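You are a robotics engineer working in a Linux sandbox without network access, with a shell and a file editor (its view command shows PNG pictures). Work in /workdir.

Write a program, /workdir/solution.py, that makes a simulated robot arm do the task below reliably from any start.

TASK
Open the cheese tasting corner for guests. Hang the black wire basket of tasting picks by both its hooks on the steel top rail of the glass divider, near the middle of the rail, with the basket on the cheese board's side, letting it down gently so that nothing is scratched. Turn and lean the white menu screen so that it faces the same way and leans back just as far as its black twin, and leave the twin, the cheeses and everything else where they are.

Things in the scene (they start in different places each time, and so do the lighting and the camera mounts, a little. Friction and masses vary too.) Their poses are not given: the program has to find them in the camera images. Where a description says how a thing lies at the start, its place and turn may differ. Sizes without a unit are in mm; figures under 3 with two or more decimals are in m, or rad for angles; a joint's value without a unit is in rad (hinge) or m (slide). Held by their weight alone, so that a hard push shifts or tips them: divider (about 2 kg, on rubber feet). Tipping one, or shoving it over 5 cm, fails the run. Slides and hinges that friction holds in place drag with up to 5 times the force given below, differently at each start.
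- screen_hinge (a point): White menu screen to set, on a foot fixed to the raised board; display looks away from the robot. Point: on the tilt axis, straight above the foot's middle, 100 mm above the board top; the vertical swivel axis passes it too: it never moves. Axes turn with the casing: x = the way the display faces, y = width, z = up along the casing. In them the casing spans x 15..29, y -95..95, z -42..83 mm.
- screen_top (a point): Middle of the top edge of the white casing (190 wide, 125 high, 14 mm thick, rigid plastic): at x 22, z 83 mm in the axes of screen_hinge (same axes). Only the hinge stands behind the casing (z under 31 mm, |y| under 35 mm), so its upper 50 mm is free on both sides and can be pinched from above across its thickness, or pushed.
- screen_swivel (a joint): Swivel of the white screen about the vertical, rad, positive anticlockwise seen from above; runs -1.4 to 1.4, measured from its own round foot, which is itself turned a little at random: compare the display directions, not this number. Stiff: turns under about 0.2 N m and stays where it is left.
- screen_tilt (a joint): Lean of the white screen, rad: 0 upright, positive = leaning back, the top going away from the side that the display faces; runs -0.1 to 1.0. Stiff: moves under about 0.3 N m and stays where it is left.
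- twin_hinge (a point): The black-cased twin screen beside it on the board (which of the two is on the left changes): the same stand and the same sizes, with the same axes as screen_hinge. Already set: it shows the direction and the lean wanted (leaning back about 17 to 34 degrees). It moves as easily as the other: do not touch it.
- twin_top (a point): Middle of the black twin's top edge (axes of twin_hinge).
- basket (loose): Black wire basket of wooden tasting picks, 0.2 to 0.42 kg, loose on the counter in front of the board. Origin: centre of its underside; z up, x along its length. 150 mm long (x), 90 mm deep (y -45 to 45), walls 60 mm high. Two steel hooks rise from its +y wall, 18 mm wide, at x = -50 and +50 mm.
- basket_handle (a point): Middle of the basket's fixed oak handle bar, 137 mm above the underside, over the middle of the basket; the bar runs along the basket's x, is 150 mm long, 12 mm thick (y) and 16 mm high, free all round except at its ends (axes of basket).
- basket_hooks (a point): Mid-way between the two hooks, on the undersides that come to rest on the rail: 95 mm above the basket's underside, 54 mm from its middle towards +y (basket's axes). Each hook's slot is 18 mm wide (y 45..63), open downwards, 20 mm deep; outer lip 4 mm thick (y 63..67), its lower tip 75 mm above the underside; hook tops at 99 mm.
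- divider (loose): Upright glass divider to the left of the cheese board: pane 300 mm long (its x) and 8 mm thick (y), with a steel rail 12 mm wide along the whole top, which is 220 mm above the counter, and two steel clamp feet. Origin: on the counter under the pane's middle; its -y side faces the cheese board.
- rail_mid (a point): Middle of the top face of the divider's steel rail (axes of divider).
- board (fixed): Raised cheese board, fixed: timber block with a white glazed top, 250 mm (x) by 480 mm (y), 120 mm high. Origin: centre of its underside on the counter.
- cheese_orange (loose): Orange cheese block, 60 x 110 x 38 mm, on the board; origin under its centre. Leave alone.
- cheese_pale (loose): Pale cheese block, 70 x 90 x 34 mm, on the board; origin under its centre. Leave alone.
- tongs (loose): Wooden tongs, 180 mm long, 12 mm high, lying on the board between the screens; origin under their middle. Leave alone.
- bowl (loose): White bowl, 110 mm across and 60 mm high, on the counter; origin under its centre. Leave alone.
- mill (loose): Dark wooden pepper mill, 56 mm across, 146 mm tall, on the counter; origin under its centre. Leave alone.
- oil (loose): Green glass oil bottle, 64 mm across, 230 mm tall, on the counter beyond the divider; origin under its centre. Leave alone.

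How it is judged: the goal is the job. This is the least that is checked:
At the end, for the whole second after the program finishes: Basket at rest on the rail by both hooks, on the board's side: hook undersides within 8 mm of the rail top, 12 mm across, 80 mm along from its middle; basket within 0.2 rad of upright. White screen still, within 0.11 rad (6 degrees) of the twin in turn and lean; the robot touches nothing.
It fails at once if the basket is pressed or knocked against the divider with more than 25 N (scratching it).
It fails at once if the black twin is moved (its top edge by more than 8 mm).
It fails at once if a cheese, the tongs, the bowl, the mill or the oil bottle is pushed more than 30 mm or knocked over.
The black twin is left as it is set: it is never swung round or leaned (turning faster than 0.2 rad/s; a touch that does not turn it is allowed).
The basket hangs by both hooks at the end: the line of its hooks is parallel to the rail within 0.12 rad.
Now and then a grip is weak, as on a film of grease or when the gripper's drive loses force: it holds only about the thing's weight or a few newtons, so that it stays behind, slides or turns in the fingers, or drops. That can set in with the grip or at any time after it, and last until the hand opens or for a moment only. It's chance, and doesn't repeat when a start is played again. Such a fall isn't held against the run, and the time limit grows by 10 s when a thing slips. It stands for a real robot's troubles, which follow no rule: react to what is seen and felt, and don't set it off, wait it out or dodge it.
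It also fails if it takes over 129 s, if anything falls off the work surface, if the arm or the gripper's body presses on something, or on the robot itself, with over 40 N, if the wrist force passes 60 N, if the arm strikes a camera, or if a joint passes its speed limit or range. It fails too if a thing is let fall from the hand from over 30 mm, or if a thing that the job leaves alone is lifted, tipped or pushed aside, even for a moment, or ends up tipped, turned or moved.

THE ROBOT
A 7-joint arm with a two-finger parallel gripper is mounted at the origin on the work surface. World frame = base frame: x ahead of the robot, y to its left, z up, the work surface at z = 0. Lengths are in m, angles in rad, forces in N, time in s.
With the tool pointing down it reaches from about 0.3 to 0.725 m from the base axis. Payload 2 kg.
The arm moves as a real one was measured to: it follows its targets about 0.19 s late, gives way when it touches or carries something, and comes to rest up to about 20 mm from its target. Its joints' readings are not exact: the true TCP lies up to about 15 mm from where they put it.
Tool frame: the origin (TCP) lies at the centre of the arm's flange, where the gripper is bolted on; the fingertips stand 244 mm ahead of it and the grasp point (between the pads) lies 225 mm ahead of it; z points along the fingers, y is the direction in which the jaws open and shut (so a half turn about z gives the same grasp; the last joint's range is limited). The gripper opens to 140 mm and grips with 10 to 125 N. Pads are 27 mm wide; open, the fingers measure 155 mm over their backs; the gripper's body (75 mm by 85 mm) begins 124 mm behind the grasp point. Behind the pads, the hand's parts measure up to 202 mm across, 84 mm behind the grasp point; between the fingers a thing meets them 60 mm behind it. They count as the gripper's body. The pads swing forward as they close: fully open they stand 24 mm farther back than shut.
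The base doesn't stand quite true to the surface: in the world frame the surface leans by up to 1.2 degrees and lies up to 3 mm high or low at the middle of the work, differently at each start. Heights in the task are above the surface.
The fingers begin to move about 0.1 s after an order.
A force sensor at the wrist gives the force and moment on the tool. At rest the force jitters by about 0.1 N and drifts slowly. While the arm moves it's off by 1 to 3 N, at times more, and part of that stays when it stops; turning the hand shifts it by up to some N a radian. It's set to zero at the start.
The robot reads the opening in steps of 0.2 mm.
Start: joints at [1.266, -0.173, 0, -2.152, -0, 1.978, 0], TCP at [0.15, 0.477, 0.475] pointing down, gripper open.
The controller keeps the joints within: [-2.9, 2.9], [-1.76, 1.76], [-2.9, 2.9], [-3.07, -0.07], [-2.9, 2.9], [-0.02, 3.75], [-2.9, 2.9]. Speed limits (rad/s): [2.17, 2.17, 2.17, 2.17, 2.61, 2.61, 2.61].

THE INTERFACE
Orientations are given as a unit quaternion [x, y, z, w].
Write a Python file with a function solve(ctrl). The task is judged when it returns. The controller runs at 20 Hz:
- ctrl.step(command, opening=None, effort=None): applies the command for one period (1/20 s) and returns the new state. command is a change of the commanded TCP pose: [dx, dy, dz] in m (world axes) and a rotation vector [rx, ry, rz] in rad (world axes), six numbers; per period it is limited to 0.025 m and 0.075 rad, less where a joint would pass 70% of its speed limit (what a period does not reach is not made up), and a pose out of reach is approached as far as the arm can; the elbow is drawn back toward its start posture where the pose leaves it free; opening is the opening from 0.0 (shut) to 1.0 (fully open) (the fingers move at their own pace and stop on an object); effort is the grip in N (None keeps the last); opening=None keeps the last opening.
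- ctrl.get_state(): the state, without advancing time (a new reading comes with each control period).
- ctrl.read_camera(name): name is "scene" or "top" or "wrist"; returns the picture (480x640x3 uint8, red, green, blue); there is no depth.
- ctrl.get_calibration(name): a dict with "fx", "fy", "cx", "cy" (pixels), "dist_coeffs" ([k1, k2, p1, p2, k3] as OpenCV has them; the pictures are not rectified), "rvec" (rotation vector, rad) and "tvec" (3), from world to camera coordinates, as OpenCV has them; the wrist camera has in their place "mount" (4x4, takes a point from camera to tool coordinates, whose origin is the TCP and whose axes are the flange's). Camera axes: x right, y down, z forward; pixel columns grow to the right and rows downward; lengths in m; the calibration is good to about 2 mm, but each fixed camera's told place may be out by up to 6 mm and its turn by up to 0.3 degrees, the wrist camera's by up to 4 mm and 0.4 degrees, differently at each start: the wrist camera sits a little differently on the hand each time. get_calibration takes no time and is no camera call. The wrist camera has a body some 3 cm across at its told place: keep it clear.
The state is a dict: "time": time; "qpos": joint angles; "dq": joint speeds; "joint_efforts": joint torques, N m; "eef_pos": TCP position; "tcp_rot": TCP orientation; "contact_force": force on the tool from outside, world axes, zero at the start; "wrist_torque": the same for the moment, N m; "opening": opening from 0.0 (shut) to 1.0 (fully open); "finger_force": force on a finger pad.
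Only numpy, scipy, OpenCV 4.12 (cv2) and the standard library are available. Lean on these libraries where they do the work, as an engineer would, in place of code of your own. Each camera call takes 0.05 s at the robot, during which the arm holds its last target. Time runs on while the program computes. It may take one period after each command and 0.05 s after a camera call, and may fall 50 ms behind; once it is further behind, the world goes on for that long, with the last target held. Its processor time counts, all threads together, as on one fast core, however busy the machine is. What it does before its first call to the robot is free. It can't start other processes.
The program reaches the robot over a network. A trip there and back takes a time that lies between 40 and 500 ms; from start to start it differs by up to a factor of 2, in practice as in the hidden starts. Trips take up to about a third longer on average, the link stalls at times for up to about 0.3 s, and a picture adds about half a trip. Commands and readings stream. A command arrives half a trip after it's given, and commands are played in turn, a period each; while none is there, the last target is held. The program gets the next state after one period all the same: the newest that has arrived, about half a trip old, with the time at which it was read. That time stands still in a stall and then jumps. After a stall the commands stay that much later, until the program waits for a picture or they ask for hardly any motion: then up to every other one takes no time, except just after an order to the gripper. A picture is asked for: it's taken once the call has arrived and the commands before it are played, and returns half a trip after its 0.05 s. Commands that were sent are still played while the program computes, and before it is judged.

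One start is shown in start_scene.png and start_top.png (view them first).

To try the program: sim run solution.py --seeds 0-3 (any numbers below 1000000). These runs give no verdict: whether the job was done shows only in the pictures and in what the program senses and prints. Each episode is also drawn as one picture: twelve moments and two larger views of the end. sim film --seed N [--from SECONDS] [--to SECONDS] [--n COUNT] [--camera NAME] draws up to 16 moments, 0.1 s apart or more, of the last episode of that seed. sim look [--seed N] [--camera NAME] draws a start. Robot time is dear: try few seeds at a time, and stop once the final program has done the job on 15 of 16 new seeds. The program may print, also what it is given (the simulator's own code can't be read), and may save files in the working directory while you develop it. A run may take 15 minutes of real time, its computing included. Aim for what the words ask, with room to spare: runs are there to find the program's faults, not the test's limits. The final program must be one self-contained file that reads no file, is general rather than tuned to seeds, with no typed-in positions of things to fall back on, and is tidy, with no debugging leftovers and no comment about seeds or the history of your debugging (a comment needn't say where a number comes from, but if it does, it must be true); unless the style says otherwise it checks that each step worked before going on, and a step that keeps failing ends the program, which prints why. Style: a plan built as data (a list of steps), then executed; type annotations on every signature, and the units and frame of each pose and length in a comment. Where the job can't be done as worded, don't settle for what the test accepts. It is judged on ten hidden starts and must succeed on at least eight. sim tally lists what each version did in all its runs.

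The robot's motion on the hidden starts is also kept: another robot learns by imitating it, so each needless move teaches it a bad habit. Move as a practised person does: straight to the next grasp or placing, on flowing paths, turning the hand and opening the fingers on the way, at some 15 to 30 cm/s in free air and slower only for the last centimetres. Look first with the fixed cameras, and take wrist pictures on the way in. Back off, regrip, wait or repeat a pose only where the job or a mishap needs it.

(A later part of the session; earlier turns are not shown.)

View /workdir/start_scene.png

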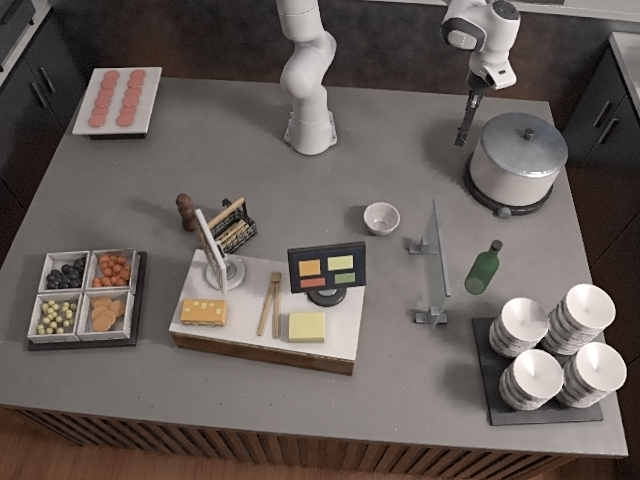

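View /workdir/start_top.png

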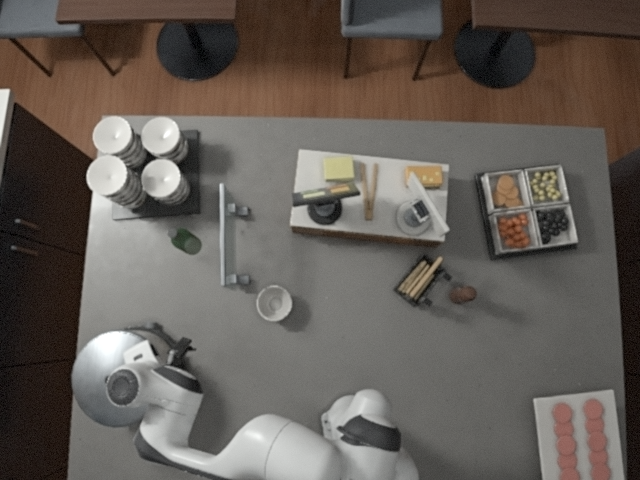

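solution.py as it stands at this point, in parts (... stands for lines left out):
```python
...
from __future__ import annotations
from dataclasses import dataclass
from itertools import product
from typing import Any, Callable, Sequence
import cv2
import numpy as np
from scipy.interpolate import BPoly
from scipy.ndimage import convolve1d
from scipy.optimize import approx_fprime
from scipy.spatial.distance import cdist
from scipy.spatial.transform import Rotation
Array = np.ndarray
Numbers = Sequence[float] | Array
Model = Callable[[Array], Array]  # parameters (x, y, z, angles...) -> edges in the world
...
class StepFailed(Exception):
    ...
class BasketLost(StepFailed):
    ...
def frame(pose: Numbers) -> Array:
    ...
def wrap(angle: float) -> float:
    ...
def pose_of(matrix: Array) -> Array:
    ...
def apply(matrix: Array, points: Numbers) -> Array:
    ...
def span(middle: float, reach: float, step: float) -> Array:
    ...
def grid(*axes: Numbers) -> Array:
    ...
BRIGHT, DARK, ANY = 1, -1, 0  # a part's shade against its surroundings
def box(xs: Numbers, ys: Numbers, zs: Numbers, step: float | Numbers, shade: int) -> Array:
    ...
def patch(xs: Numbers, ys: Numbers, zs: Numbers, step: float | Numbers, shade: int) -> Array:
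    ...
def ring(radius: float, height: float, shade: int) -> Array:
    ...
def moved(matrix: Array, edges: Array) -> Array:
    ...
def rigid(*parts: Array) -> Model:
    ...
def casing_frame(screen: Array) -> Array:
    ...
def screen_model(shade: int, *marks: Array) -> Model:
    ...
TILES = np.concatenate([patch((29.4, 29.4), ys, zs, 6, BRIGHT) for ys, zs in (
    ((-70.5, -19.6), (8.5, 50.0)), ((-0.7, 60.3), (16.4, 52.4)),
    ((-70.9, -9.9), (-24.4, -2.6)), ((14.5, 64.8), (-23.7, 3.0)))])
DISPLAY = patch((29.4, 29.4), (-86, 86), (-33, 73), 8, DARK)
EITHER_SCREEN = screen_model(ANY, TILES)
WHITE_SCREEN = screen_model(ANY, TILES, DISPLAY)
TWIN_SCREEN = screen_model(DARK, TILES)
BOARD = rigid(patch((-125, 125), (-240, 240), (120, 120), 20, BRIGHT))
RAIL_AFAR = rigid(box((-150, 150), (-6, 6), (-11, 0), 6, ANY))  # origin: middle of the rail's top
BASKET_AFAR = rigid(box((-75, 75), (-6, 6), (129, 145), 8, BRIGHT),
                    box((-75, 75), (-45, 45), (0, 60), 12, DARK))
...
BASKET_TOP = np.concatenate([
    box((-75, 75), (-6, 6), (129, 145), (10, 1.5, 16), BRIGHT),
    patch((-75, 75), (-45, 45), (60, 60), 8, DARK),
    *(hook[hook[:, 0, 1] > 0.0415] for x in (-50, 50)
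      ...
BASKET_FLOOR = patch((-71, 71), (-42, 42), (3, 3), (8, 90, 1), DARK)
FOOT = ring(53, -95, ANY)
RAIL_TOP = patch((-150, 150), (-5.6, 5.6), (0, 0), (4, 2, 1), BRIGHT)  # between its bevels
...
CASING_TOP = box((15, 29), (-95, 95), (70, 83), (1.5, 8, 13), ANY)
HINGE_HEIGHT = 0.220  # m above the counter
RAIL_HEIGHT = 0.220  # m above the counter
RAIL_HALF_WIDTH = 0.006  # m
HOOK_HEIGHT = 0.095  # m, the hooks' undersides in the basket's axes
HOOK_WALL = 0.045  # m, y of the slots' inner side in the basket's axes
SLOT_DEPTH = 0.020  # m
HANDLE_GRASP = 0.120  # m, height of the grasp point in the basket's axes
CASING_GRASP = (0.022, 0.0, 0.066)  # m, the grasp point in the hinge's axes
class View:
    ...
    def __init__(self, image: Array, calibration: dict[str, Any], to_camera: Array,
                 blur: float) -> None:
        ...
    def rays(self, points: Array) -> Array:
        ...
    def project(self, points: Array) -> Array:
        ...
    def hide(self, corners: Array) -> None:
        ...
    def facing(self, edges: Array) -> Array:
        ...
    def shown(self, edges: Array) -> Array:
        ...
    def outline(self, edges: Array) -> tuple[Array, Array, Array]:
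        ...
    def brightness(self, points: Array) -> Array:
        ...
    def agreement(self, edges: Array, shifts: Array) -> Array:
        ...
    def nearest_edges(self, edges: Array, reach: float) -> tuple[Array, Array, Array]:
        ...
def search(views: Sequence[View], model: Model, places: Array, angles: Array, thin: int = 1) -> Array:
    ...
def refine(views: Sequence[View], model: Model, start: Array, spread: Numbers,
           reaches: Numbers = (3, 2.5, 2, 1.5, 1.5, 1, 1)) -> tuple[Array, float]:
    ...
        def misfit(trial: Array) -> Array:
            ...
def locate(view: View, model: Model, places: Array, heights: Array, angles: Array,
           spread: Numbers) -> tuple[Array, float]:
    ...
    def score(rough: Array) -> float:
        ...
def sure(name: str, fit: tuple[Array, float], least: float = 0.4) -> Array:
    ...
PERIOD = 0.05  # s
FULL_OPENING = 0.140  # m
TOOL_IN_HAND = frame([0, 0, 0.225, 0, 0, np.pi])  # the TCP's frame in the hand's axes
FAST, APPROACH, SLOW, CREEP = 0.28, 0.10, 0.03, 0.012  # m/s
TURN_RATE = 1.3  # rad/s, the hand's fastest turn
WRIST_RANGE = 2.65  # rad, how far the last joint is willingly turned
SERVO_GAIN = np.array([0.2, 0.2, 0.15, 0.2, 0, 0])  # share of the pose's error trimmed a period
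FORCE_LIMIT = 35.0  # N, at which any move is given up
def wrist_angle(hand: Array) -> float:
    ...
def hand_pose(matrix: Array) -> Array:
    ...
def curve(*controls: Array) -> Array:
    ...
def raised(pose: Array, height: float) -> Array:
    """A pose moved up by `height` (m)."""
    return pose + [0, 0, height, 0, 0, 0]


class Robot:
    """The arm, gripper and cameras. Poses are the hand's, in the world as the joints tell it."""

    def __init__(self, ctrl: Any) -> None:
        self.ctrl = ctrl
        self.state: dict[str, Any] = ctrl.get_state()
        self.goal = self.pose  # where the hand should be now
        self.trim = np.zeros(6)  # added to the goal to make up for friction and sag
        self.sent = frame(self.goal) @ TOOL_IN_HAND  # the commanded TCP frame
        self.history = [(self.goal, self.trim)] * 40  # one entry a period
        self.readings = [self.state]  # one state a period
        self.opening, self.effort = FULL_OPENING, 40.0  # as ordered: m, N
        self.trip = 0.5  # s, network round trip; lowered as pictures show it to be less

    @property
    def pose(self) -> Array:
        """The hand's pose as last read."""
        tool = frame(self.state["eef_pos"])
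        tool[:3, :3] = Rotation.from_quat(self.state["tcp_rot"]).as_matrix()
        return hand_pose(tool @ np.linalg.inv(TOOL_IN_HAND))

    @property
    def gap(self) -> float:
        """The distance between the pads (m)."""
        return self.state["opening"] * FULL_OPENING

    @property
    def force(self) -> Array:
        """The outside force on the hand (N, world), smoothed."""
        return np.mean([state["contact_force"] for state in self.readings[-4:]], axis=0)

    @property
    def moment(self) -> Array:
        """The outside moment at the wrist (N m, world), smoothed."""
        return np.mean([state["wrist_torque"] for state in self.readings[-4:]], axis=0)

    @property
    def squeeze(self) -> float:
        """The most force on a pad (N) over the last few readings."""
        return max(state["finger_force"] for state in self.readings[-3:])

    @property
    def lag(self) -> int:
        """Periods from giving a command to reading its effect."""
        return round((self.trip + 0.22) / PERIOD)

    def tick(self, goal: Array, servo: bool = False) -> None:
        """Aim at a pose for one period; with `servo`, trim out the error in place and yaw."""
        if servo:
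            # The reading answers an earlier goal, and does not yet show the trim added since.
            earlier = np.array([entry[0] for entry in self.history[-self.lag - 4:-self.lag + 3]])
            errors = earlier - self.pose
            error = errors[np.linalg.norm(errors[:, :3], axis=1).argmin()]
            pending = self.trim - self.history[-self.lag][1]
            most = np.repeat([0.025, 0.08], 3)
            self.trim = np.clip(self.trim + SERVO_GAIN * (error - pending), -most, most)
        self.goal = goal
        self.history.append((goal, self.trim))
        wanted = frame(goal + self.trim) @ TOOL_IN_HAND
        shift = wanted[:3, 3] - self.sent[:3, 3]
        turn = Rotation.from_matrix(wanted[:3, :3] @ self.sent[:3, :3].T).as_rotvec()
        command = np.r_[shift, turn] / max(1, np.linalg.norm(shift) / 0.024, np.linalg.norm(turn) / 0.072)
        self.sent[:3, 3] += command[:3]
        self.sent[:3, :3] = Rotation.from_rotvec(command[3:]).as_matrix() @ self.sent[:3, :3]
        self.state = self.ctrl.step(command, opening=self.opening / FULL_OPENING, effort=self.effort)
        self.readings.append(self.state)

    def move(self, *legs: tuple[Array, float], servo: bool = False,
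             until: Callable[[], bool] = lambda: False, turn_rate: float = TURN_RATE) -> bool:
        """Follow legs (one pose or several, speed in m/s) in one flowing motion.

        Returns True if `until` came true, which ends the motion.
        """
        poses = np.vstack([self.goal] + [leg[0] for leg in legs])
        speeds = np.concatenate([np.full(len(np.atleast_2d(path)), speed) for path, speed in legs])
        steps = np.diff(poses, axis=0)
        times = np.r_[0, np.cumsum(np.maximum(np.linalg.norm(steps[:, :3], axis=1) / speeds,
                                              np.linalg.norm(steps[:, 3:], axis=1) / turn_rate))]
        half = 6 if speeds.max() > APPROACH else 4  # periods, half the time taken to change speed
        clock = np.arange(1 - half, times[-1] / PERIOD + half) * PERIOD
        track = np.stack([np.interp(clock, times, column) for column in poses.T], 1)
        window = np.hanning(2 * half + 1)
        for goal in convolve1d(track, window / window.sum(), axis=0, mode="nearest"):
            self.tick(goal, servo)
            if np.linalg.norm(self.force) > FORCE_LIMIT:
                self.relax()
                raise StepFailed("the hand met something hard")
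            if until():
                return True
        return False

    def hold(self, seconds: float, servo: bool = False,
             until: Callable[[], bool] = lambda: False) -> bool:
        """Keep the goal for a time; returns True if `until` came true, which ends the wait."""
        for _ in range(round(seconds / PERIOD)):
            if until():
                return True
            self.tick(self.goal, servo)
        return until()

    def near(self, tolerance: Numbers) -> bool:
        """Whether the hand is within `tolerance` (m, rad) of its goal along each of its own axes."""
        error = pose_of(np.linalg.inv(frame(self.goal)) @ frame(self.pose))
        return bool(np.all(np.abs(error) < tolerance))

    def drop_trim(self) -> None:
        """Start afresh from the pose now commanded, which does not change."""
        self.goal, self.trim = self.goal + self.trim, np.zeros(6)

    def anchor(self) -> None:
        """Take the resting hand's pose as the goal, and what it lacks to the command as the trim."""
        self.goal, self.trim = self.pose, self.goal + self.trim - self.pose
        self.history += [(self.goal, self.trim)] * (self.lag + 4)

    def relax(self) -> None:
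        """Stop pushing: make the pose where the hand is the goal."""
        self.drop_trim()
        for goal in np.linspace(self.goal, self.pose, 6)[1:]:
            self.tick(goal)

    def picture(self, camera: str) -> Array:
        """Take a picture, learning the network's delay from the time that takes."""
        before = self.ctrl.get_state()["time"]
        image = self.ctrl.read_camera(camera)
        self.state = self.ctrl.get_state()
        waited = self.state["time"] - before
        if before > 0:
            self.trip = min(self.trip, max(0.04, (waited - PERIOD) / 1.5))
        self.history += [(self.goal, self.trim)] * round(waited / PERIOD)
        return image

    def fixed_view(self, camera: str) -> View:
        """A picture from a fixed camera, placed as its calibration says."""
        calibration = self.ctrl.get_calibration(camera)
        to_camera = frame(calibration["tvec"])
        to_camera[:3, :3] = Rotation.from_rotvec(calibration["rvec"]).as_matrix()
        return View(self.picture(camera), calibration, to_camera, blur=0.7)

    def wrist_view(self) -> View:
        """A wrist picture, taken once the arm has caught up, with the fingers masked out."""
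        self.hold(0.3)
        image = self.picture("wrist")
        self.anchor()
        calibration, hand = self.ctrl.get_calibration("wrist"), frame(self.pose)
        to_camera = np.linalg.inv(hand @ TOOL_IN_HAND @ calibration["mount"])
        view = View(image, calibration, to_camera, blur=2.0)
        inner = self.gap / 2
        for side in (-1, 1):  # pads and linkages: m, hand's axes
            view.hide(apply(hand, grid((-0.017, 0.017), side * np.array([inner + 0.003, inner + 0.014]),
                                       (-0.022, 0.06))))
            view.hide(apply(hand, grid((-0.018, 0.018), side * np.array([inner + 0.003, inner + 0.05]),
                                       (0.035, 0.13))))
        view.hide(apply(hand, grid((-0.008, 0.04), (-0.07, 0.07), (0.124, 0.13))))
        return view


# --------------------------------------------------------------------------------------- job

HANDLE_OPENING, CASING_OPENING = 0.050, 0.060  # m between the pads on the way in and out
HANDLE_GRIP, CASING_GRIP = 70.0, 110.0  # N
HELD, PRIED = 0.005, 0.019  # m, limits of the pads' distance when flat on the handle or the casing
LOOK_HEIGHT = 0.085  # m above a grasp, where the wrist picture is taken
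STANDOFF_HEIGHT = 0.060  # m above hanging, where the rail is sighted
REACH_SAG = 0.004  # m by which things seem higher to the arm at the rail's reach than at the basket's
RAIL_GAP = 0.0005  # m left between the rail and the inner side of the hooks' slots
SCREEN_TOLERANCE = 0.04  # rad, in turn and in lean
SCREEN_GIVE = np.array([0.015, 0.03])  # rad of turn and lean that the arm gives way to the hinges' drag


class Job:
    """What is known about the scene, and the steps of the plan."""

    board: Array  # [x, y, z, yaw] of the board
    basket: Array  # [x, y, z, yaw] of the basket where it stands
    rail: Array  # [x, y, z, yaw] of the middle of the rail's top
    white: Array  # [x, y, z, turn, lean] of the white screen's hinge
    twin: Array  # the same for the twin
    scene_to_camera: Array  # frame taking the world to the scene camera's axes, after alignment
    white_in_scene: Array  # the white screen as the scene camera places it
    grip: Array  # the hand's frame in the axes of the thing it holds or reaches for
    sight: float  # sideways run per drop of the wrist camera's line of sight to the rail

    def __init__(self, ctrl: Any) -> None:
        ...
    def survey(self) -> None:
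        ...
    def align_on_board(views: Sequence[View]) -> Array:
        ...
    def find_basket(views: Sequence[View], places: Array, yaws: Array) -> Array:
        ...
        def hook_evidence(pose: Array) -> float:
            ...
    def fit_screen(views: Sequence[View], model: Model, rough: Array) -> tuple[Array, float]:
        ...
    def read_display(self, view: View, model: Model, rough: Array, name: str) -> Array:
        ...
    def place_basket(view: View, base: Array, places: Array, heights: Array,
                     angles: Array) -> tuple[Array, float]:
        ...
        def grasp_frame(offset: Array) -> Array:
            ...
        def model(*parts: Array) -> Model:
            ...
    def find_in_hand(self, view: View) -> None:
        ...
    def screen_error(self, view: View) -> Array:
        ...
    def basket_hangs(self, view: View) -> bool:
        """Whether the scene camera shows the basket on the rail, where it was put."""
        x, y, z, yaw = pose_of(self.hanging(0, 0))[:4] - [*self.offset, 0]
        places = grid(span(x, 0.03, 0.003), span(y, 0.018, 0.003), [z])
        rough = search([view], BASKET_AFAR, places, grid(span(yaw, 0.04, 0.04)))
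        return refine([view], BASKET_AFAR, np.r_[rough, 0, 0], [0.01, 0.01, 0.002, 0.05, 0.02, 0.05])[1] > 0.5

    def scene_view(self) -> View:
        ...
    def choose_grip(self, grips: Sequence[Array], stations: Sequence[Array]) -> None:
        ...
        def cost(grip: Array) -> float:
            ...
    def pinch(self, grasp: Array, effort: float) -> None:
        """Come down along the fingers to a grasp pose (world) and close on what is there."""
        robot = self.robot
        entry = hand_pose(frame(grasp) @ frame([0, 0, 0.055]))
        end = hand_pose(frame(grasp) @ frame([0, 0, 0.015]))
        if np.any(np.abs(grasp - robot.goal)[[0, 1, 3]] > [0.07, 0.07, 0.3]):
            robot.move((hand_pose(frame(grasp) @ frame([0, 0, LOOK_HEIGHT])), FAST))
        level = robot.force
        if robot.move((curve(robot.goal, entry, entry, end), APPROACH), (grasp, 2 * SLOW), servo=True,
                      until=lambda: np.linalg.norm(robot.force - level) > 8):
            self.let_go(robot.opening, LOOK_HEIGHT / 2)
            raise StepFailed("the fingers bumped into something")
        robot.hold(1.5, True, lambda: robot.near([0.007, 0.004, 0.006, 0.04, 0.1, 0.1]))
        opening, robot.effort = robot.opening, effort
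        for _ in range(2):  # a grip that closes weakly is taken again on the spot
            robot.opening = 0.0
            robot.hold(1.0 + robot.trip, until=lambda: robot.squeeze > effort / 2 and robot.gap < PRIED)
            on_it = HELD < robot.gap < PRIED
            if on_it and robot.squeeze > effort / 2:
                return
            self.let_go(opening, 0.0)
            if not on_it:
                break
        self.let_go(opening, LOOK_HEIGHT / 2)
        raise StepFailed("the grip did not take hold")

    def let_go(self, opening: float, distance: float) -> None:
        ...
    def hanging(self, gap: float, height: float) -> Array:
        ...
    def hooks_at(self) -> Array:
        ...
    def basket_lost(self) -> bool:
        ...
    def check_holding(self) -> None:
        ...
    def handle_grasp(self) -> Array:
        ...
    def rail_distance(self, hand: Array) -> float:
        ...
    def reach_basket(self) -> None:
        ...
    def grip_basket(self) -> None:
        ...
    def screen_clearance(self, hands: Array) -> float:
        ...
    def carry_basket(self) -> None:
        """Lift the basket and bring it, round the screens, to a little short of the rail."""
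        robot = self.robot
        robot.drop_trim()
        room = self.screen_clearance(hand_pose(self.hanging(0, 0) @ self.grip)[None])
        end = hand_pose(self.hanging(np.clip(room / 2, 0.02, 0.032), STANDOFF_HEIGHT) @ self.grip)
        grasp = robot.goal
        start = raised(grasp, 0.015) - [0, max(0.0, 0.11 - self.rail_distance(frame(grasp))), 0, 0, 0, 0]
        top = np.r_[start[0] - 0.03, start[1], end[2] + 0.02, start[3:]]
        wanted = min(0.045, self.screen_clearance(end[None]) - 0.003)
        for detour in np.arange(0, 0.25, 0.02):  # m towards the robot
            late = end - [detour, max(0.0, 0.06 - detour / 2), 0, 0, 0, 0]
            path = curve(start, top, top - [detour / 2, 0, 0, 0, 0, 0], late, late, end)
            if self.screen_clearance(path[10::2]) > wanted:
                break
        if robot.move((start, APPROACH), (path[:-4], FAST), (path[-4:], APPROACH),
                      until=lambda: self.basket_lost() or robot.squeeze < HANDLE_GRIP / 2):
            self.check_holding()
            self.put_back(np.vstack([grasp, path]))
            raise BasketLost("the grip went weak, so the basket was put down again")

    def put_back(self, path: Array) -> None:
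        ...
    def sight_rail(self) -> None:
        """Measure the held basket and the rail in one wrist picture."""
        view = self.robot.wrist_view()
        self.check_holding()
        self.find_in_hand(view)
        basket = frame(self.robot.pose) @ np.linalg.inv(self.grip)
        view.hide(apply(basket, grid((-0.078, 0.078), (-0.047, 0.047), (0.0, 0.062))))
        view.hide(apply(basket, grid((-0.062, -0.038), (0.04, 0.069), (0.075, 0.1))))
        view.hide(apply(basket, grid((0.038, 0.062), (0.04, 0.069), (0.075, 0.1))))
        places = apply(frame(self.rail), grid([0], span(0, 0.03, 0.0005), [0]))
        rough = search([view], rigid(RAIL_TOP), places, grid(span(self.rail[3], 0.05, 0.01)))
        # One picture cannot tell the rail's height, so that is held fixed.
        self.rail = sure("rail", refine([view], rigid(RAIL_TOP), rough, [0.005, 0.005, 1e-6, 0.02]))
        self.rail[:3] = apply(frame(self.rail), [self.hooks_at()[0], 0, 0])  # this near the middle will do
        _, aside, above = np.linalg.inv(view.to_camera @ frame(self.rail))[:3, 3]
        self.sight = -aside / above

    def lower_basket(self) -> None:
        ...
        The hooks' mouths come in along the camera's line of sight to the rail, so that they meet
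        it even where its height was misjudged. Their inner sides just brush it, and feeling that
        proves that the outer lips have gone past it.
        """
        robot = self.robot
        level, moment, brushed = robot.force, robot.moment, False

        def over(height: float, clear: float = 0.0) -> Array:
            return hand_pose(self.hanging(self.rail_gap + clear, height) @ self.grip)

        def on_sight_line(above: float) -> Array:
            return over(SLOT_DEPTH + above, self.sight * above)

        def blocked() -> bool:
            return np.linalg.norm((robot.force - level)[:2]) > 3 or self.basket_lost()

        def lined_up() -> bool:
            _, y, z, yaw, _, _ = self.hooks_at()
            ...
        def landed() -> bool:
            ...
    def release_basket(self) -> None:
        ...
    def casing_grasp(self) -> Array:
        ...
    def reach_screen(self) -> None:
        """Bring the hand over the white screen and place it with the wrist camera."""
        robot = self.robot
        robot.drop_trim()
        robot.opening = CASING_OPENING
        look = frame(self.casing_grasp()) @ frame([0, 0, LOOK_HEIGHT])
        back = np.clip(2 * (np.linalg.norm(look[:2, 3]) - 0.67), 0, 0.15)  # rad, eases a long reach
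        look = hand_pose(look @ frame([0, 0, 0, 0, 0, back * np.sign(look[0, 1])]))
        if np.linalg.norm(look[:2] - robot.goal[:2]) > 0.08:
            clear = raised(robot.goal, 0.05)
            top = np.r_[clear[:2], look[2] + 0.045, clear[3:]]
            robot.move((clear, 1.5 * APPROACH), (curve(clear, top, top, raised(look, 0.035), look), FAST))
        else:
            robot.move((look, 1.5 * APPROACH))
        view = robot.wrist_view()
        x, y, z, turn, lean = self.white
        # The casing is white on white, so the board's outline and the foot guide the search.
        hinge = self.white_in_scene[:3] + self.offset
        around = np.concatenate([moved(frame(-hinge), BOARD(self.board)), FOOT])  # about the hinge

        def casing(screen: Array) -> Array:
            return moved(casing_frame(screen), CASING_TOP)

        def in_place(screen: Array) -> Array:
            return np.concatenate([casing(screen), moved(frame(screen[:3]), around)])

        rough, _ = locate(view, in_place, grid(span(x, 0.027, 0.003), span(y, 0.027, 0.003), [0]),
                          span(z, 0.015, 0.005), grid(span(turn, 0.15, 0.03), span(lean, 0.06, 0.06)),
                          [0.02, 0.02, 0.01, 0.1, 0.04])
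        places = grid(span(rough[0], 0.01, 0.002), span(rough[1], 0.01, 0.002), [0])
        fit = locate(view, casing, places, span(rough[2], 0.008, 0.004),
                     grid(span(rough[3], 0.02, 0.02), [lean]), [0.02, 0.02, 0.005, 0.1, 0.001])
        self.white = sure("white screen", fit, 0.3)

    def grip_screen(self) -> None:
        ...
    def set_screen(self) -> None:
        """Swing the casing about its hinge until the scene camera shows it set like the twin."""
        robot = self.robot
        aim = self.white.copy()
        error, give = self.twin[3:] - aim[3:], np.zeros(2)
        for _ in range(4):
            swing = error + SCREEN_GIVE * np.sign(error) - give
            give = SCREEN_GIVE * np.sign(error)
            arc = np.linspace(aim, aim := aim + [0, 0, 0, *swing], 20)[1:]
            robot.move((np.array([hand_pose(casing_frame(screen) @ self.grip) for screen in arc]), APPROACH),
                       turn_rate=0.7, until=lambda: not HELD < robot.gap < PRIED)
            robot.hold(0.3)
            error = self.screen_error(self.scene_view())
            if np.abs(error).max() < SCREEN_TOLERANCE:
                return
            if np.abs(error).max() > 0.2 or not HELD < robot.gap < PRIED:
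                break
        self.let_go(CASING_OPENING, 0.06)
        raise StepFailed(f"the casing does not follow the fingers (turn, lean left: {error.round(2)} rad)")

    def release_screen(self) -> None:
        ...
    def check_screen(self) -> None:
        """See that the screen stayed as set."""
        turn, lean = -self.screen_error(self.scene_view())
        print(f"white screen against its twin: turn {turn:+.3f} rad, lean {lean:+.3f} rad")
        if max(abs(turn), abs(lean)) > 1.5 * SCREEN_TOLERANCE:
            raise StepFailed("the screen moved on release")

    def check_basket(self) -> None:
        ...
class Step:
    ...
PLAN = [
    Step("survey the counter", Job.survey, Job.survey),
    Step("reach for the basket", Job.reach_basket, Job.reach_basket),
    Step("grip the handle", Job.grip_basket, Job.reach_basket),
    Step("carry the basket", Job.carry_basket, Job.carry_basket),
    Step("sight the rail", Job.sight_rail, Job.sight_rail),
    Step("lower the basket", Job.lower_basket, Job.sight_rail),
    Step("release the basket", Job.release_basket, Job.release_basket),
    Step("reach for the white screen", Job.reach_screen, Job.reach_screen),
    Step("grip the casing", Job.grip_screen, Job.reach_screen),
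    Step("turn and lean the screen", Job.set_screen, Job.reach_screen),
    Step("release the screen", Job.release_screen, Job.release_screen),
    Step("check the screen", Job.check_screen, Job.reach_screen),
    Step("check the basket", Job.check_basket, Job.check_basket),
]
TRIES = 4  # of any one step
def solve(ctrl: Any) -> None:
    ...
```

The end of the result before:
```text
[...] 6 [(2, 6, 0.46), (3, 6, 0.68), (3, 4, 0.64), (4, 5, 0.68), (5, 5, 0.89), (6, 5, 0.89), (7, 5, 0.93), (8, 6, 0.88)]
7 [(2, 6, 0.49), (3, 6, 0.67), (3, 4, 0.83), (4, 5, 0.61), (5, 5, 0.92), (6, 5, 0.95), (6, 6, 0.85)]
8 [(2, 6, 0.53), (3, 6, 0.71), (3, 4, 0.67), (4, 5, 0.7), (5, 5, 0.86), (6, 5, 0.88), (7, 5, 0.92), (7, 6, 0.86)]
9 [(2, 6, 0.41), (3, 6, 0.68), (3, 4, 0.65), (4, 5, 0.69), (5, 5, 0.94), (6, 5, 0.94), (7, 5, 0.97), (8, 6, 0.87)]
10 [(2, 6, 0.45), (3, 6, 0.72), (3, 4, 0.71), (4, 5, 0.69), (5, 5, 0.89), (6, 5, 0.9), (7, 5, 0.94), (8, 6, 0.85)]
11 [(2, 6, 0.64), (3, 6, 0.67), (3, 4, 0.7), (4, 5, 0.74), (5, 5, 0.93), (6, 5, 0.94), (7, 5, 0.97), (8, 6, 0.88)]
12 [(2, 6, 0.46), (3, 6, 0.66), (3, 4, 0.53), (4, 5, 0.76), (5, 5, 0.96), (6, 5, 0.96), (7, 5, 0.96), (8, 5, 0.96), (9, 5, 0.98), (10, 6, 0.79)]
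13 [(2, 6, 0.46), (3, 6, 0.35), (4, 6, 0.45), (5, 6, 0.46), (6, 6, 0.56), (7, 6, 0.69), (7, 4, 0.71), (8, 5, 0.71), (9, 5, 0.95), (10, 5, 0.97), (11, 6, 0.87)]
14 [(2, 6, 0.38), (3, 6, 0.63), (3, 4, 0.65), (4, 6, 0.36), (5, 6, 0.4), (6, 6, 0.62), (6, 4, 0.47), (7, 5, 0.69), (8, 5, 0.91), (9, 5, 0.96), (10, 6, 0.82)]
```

```bash
cd /workdir && python3 - <<'P'
s=open('solution.py').read()
def R(a,b):
    global s
    assert s.count(a)==1,(s.count(a),a); s=s.replace(a,b)
R("""            robot.move((hand_pose(frame(grasp) @ frame([0, 0, LOOK_HEIGHT])), FAST))
""","""            above = hand_pose(frame(grasp) @ frame([0, 0, LOOK_HEIGHT]))
            turned = raised(above, max(0.0, robot.goal[2] - above[2]))  # turn while still high
            robot.move((curve(robot.goal, turned, turned, above), FAST))
""")
R("""rough, [0.005, 0.005, 1e-6, 0.02]))""","""rough, [0.005, 0.005, 1e-6, 0.02]), 0.3)""")
R("""        return refine([view], BASKET_AFAR, np.r_[rough, 0, 0], [0.01, 0.01, 0.002, 0.05, 0.02, 0.05])[1] > 0.5
""","""        _, found = refine([view], BASKET_AFAR, np.r_[rough, 0, 0], [0.01, 0.01, 0.002, 0.05, 0.02, 0.05])
        return found > 0.55
""")
R("""    \"\"\"What is known about the scene, and the steps of the plan.\"\"\"

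    board: Array  # [x, y, z, yaw] of the board
    basket: Array  # [x, y, z, yaw] of the basket where it stands
    rail: Array  # [x, y, z, yaw] of the middle of the rail's top
    white: Array  # [x, y, z, turn, lean] of the white screen's hinge
""","""    \"\"\"What is known about the scene, and the steps of the plan.\"\"\"

    board: Array  # [x, y, z, yaw] (m, rad, world) of the board
    basket: Array  # [x, y, z, yaw] (m, rad, world) of the basket where it stands
    rail: Array  # [x, y, z, yaw] (m, rad, world) of the middle of the rail's top
    white: Array  # [x, y, z, turn, lean] (m, rad, world) of the white screen's hinge
""")
R("white_in_scene: Array  # the white screen as the scene camera places it","white_in_scene: Array  # the white screen at the start, as the fixed cameras place it")
R("""        self.goal = self.pose  # where the hand should be now
        self.trim = np.zeros(6)  # added to the goal to make up for friction and sag
        self.sent = frame(self.goal) @ TOOL_IN_HAND  # the commanded TCP frame
""","""        self.goal = self.pose  # where the hand should be now (m, rad, world)
        self.trim = np.zeros(6)  # added to the goal to make up for friction and sag (m, rad, world)
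        self.sent = frame(self.goal) @ TOOL_IN_HAND  # the commanded TCP frame (world)
""")
R("self.history = [(self.goal, self.trim)] * 40  # one entry a period","self.history = [(self.goal, self.trim)] * 40  # goal and trim of each period so far")
R("""        def over(height: float, clear: float = 0.0) -> Array:
""","""        def over(height: float, clear: float = 0.0) -> Array:
            \"\"\"The hand's pose (world), hooks `height` above hanging and `clear` further out (m).\"\"\"
""")
R("""        def on_sight_line(above: float) -> Array:
""","""        def on_sight_line(above: float) -> Array:
            \"\"\"The hand's pose (world), the hooks' mouths `above` (m) the rail on the line of sight.\"\"\"
""")
R("""        grasp = robot.goal
        start = raised(""","""        grasp = robot.goal  # this and the way-points below are hand poses (m, rad, world)
        start = raised(""")
R("""        hinge = self.white_in_scene[:3] + self.offset
""","""        hinge = self.white_in_scene[:3] + self.offset  # m, world
""")
R("""        error, give = self.twin[3:] - aim[3:], np.zeros(2)
""","""        error, give = self.twin[3:] - aim[3:], np.zeros(2)  # rad: turn, lean
""")
R('''            raise StepFailed("the screen moved on release")''','''            raise StepFailed("the screen moved on release")''')
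open('solution.py','w').write(s)
P
python3 - <<'P'
import ast,re
src=open('/workdir/solution.py').read(); t=ast.parse(src)
for n in ast.walk(t):
    if isinstance(n,ast.FunctionDef):
        a=n.args; al=a.args+a.kwonlyargs+([a.vararg] if a.vararg else [])
        if n.returns is None or any(x.annotation is None and x.arg!='self' for x in al): print('annot',n.name)
        st={x.id for x in ast.walk(n) if isinstance(x,ast.Name) and isinstance(x.ctx,ast.Store)}|{x.arg for x in al}
        ld={x.id for x in ast.walk(n) if isinstance(x,ast.Name) and isinstance(x.ctx,ast.Load)}
        if st-ld-{'_','self'}: print('unused',n.name,st-ld)
names=set(re.findall(r'(?m)^\s*def (\w+)',src))|set(re.findall(r'\b[A-Z_]{4,}\b',src))|set(re.findall(r'import (\w+)',src))
print([n for n in names if len(re.findall(r'\b'+n+r'\b',src))<2])
print(max(map(len,src.splitlines())))
P
sim run solution.py --seeds 100-103 | grep -v 'done: \(su\|re\|gr\|ca\|si\)'
```

```text
unused landed {'brushed'}
['annotations', 'numpy', 'BORDER_REPLICATE']
110
seed 100: ran (38.23 s, 1.62 s of it while the program computed)
  peaks (forces smoothed over 0.04 s; joint_speed as a share of its limit): {'wrist_N': 7.07, 'joint_speed': 0.49}
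  printed:
     21.3 s  done: lower the basket
     33.2 s  done: turn and lean the screen
    white screen against its twin: turn -0.010 rad, lean +0.000 rad
     35.9 s  done: check the screen
     36.7 s  done: check the basket
seed 101: ran (41.68 s, 1.77 s of it while the program computed)
  peaks (forces smoothed over 0.04 s; joint_speed as a share of its limit): {'wrist_N': 6.21, 'joint_speed': 0.57}
  printed:
     19.2 s  failed to lower the basket: the hooks stopped +12 mm from the rail's top
     27.0 s  done: lower the basket
     36.9 s  done: turn and lean the screen
    white screen against its twin: turn +0.009 rad, lean -0.003 rad
     39.4 s  done: check the screen
     40.2 s  done: check the basket
seed 102: ran (38.2 s, 1.45 s of it while the program computed)
  peaks (forces smoothed over 0.04 s; joint_speed as a share of its limit): {'wrist_N': 9.13, 'joint_speed': 0.49}
  printed:
     20.9 s  done: lower the basket
     32.9 s  done: turn and lean the screen
    white screen against its twin: turn +0.023 rad, lean +0.015 rad
     35.8 s  done: check the screen
     36.6 s  done: check the basket
seed 103: ran (31.87 s, 1.32 s of it while the program computed)
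  peaks (forces smoothed over 0.04 s; joint_speed as a share of its limit): {'wrist_N': 6.15, 'joint_speed': 0.66}
  printed:
     17.8 s  done: lower the basket
     27.6 s  done: turn and lean the screen
    white screen against its twin: turn -0.014 rad, lean -0.024 rad
     29.8 s  done: check the screen
     30.4 s  done: check the basket
seed 100 drawn, picture: /workdir/pics/film_39_100.png
seed 101 drawn, picture: /workdir/pics/film_39_101.png
seed 102 drawn, picture: /workdir/pics/film_39_102.png
seed 103 drawn, picture: /workdir/pics/film_39_103.png
4 run
```

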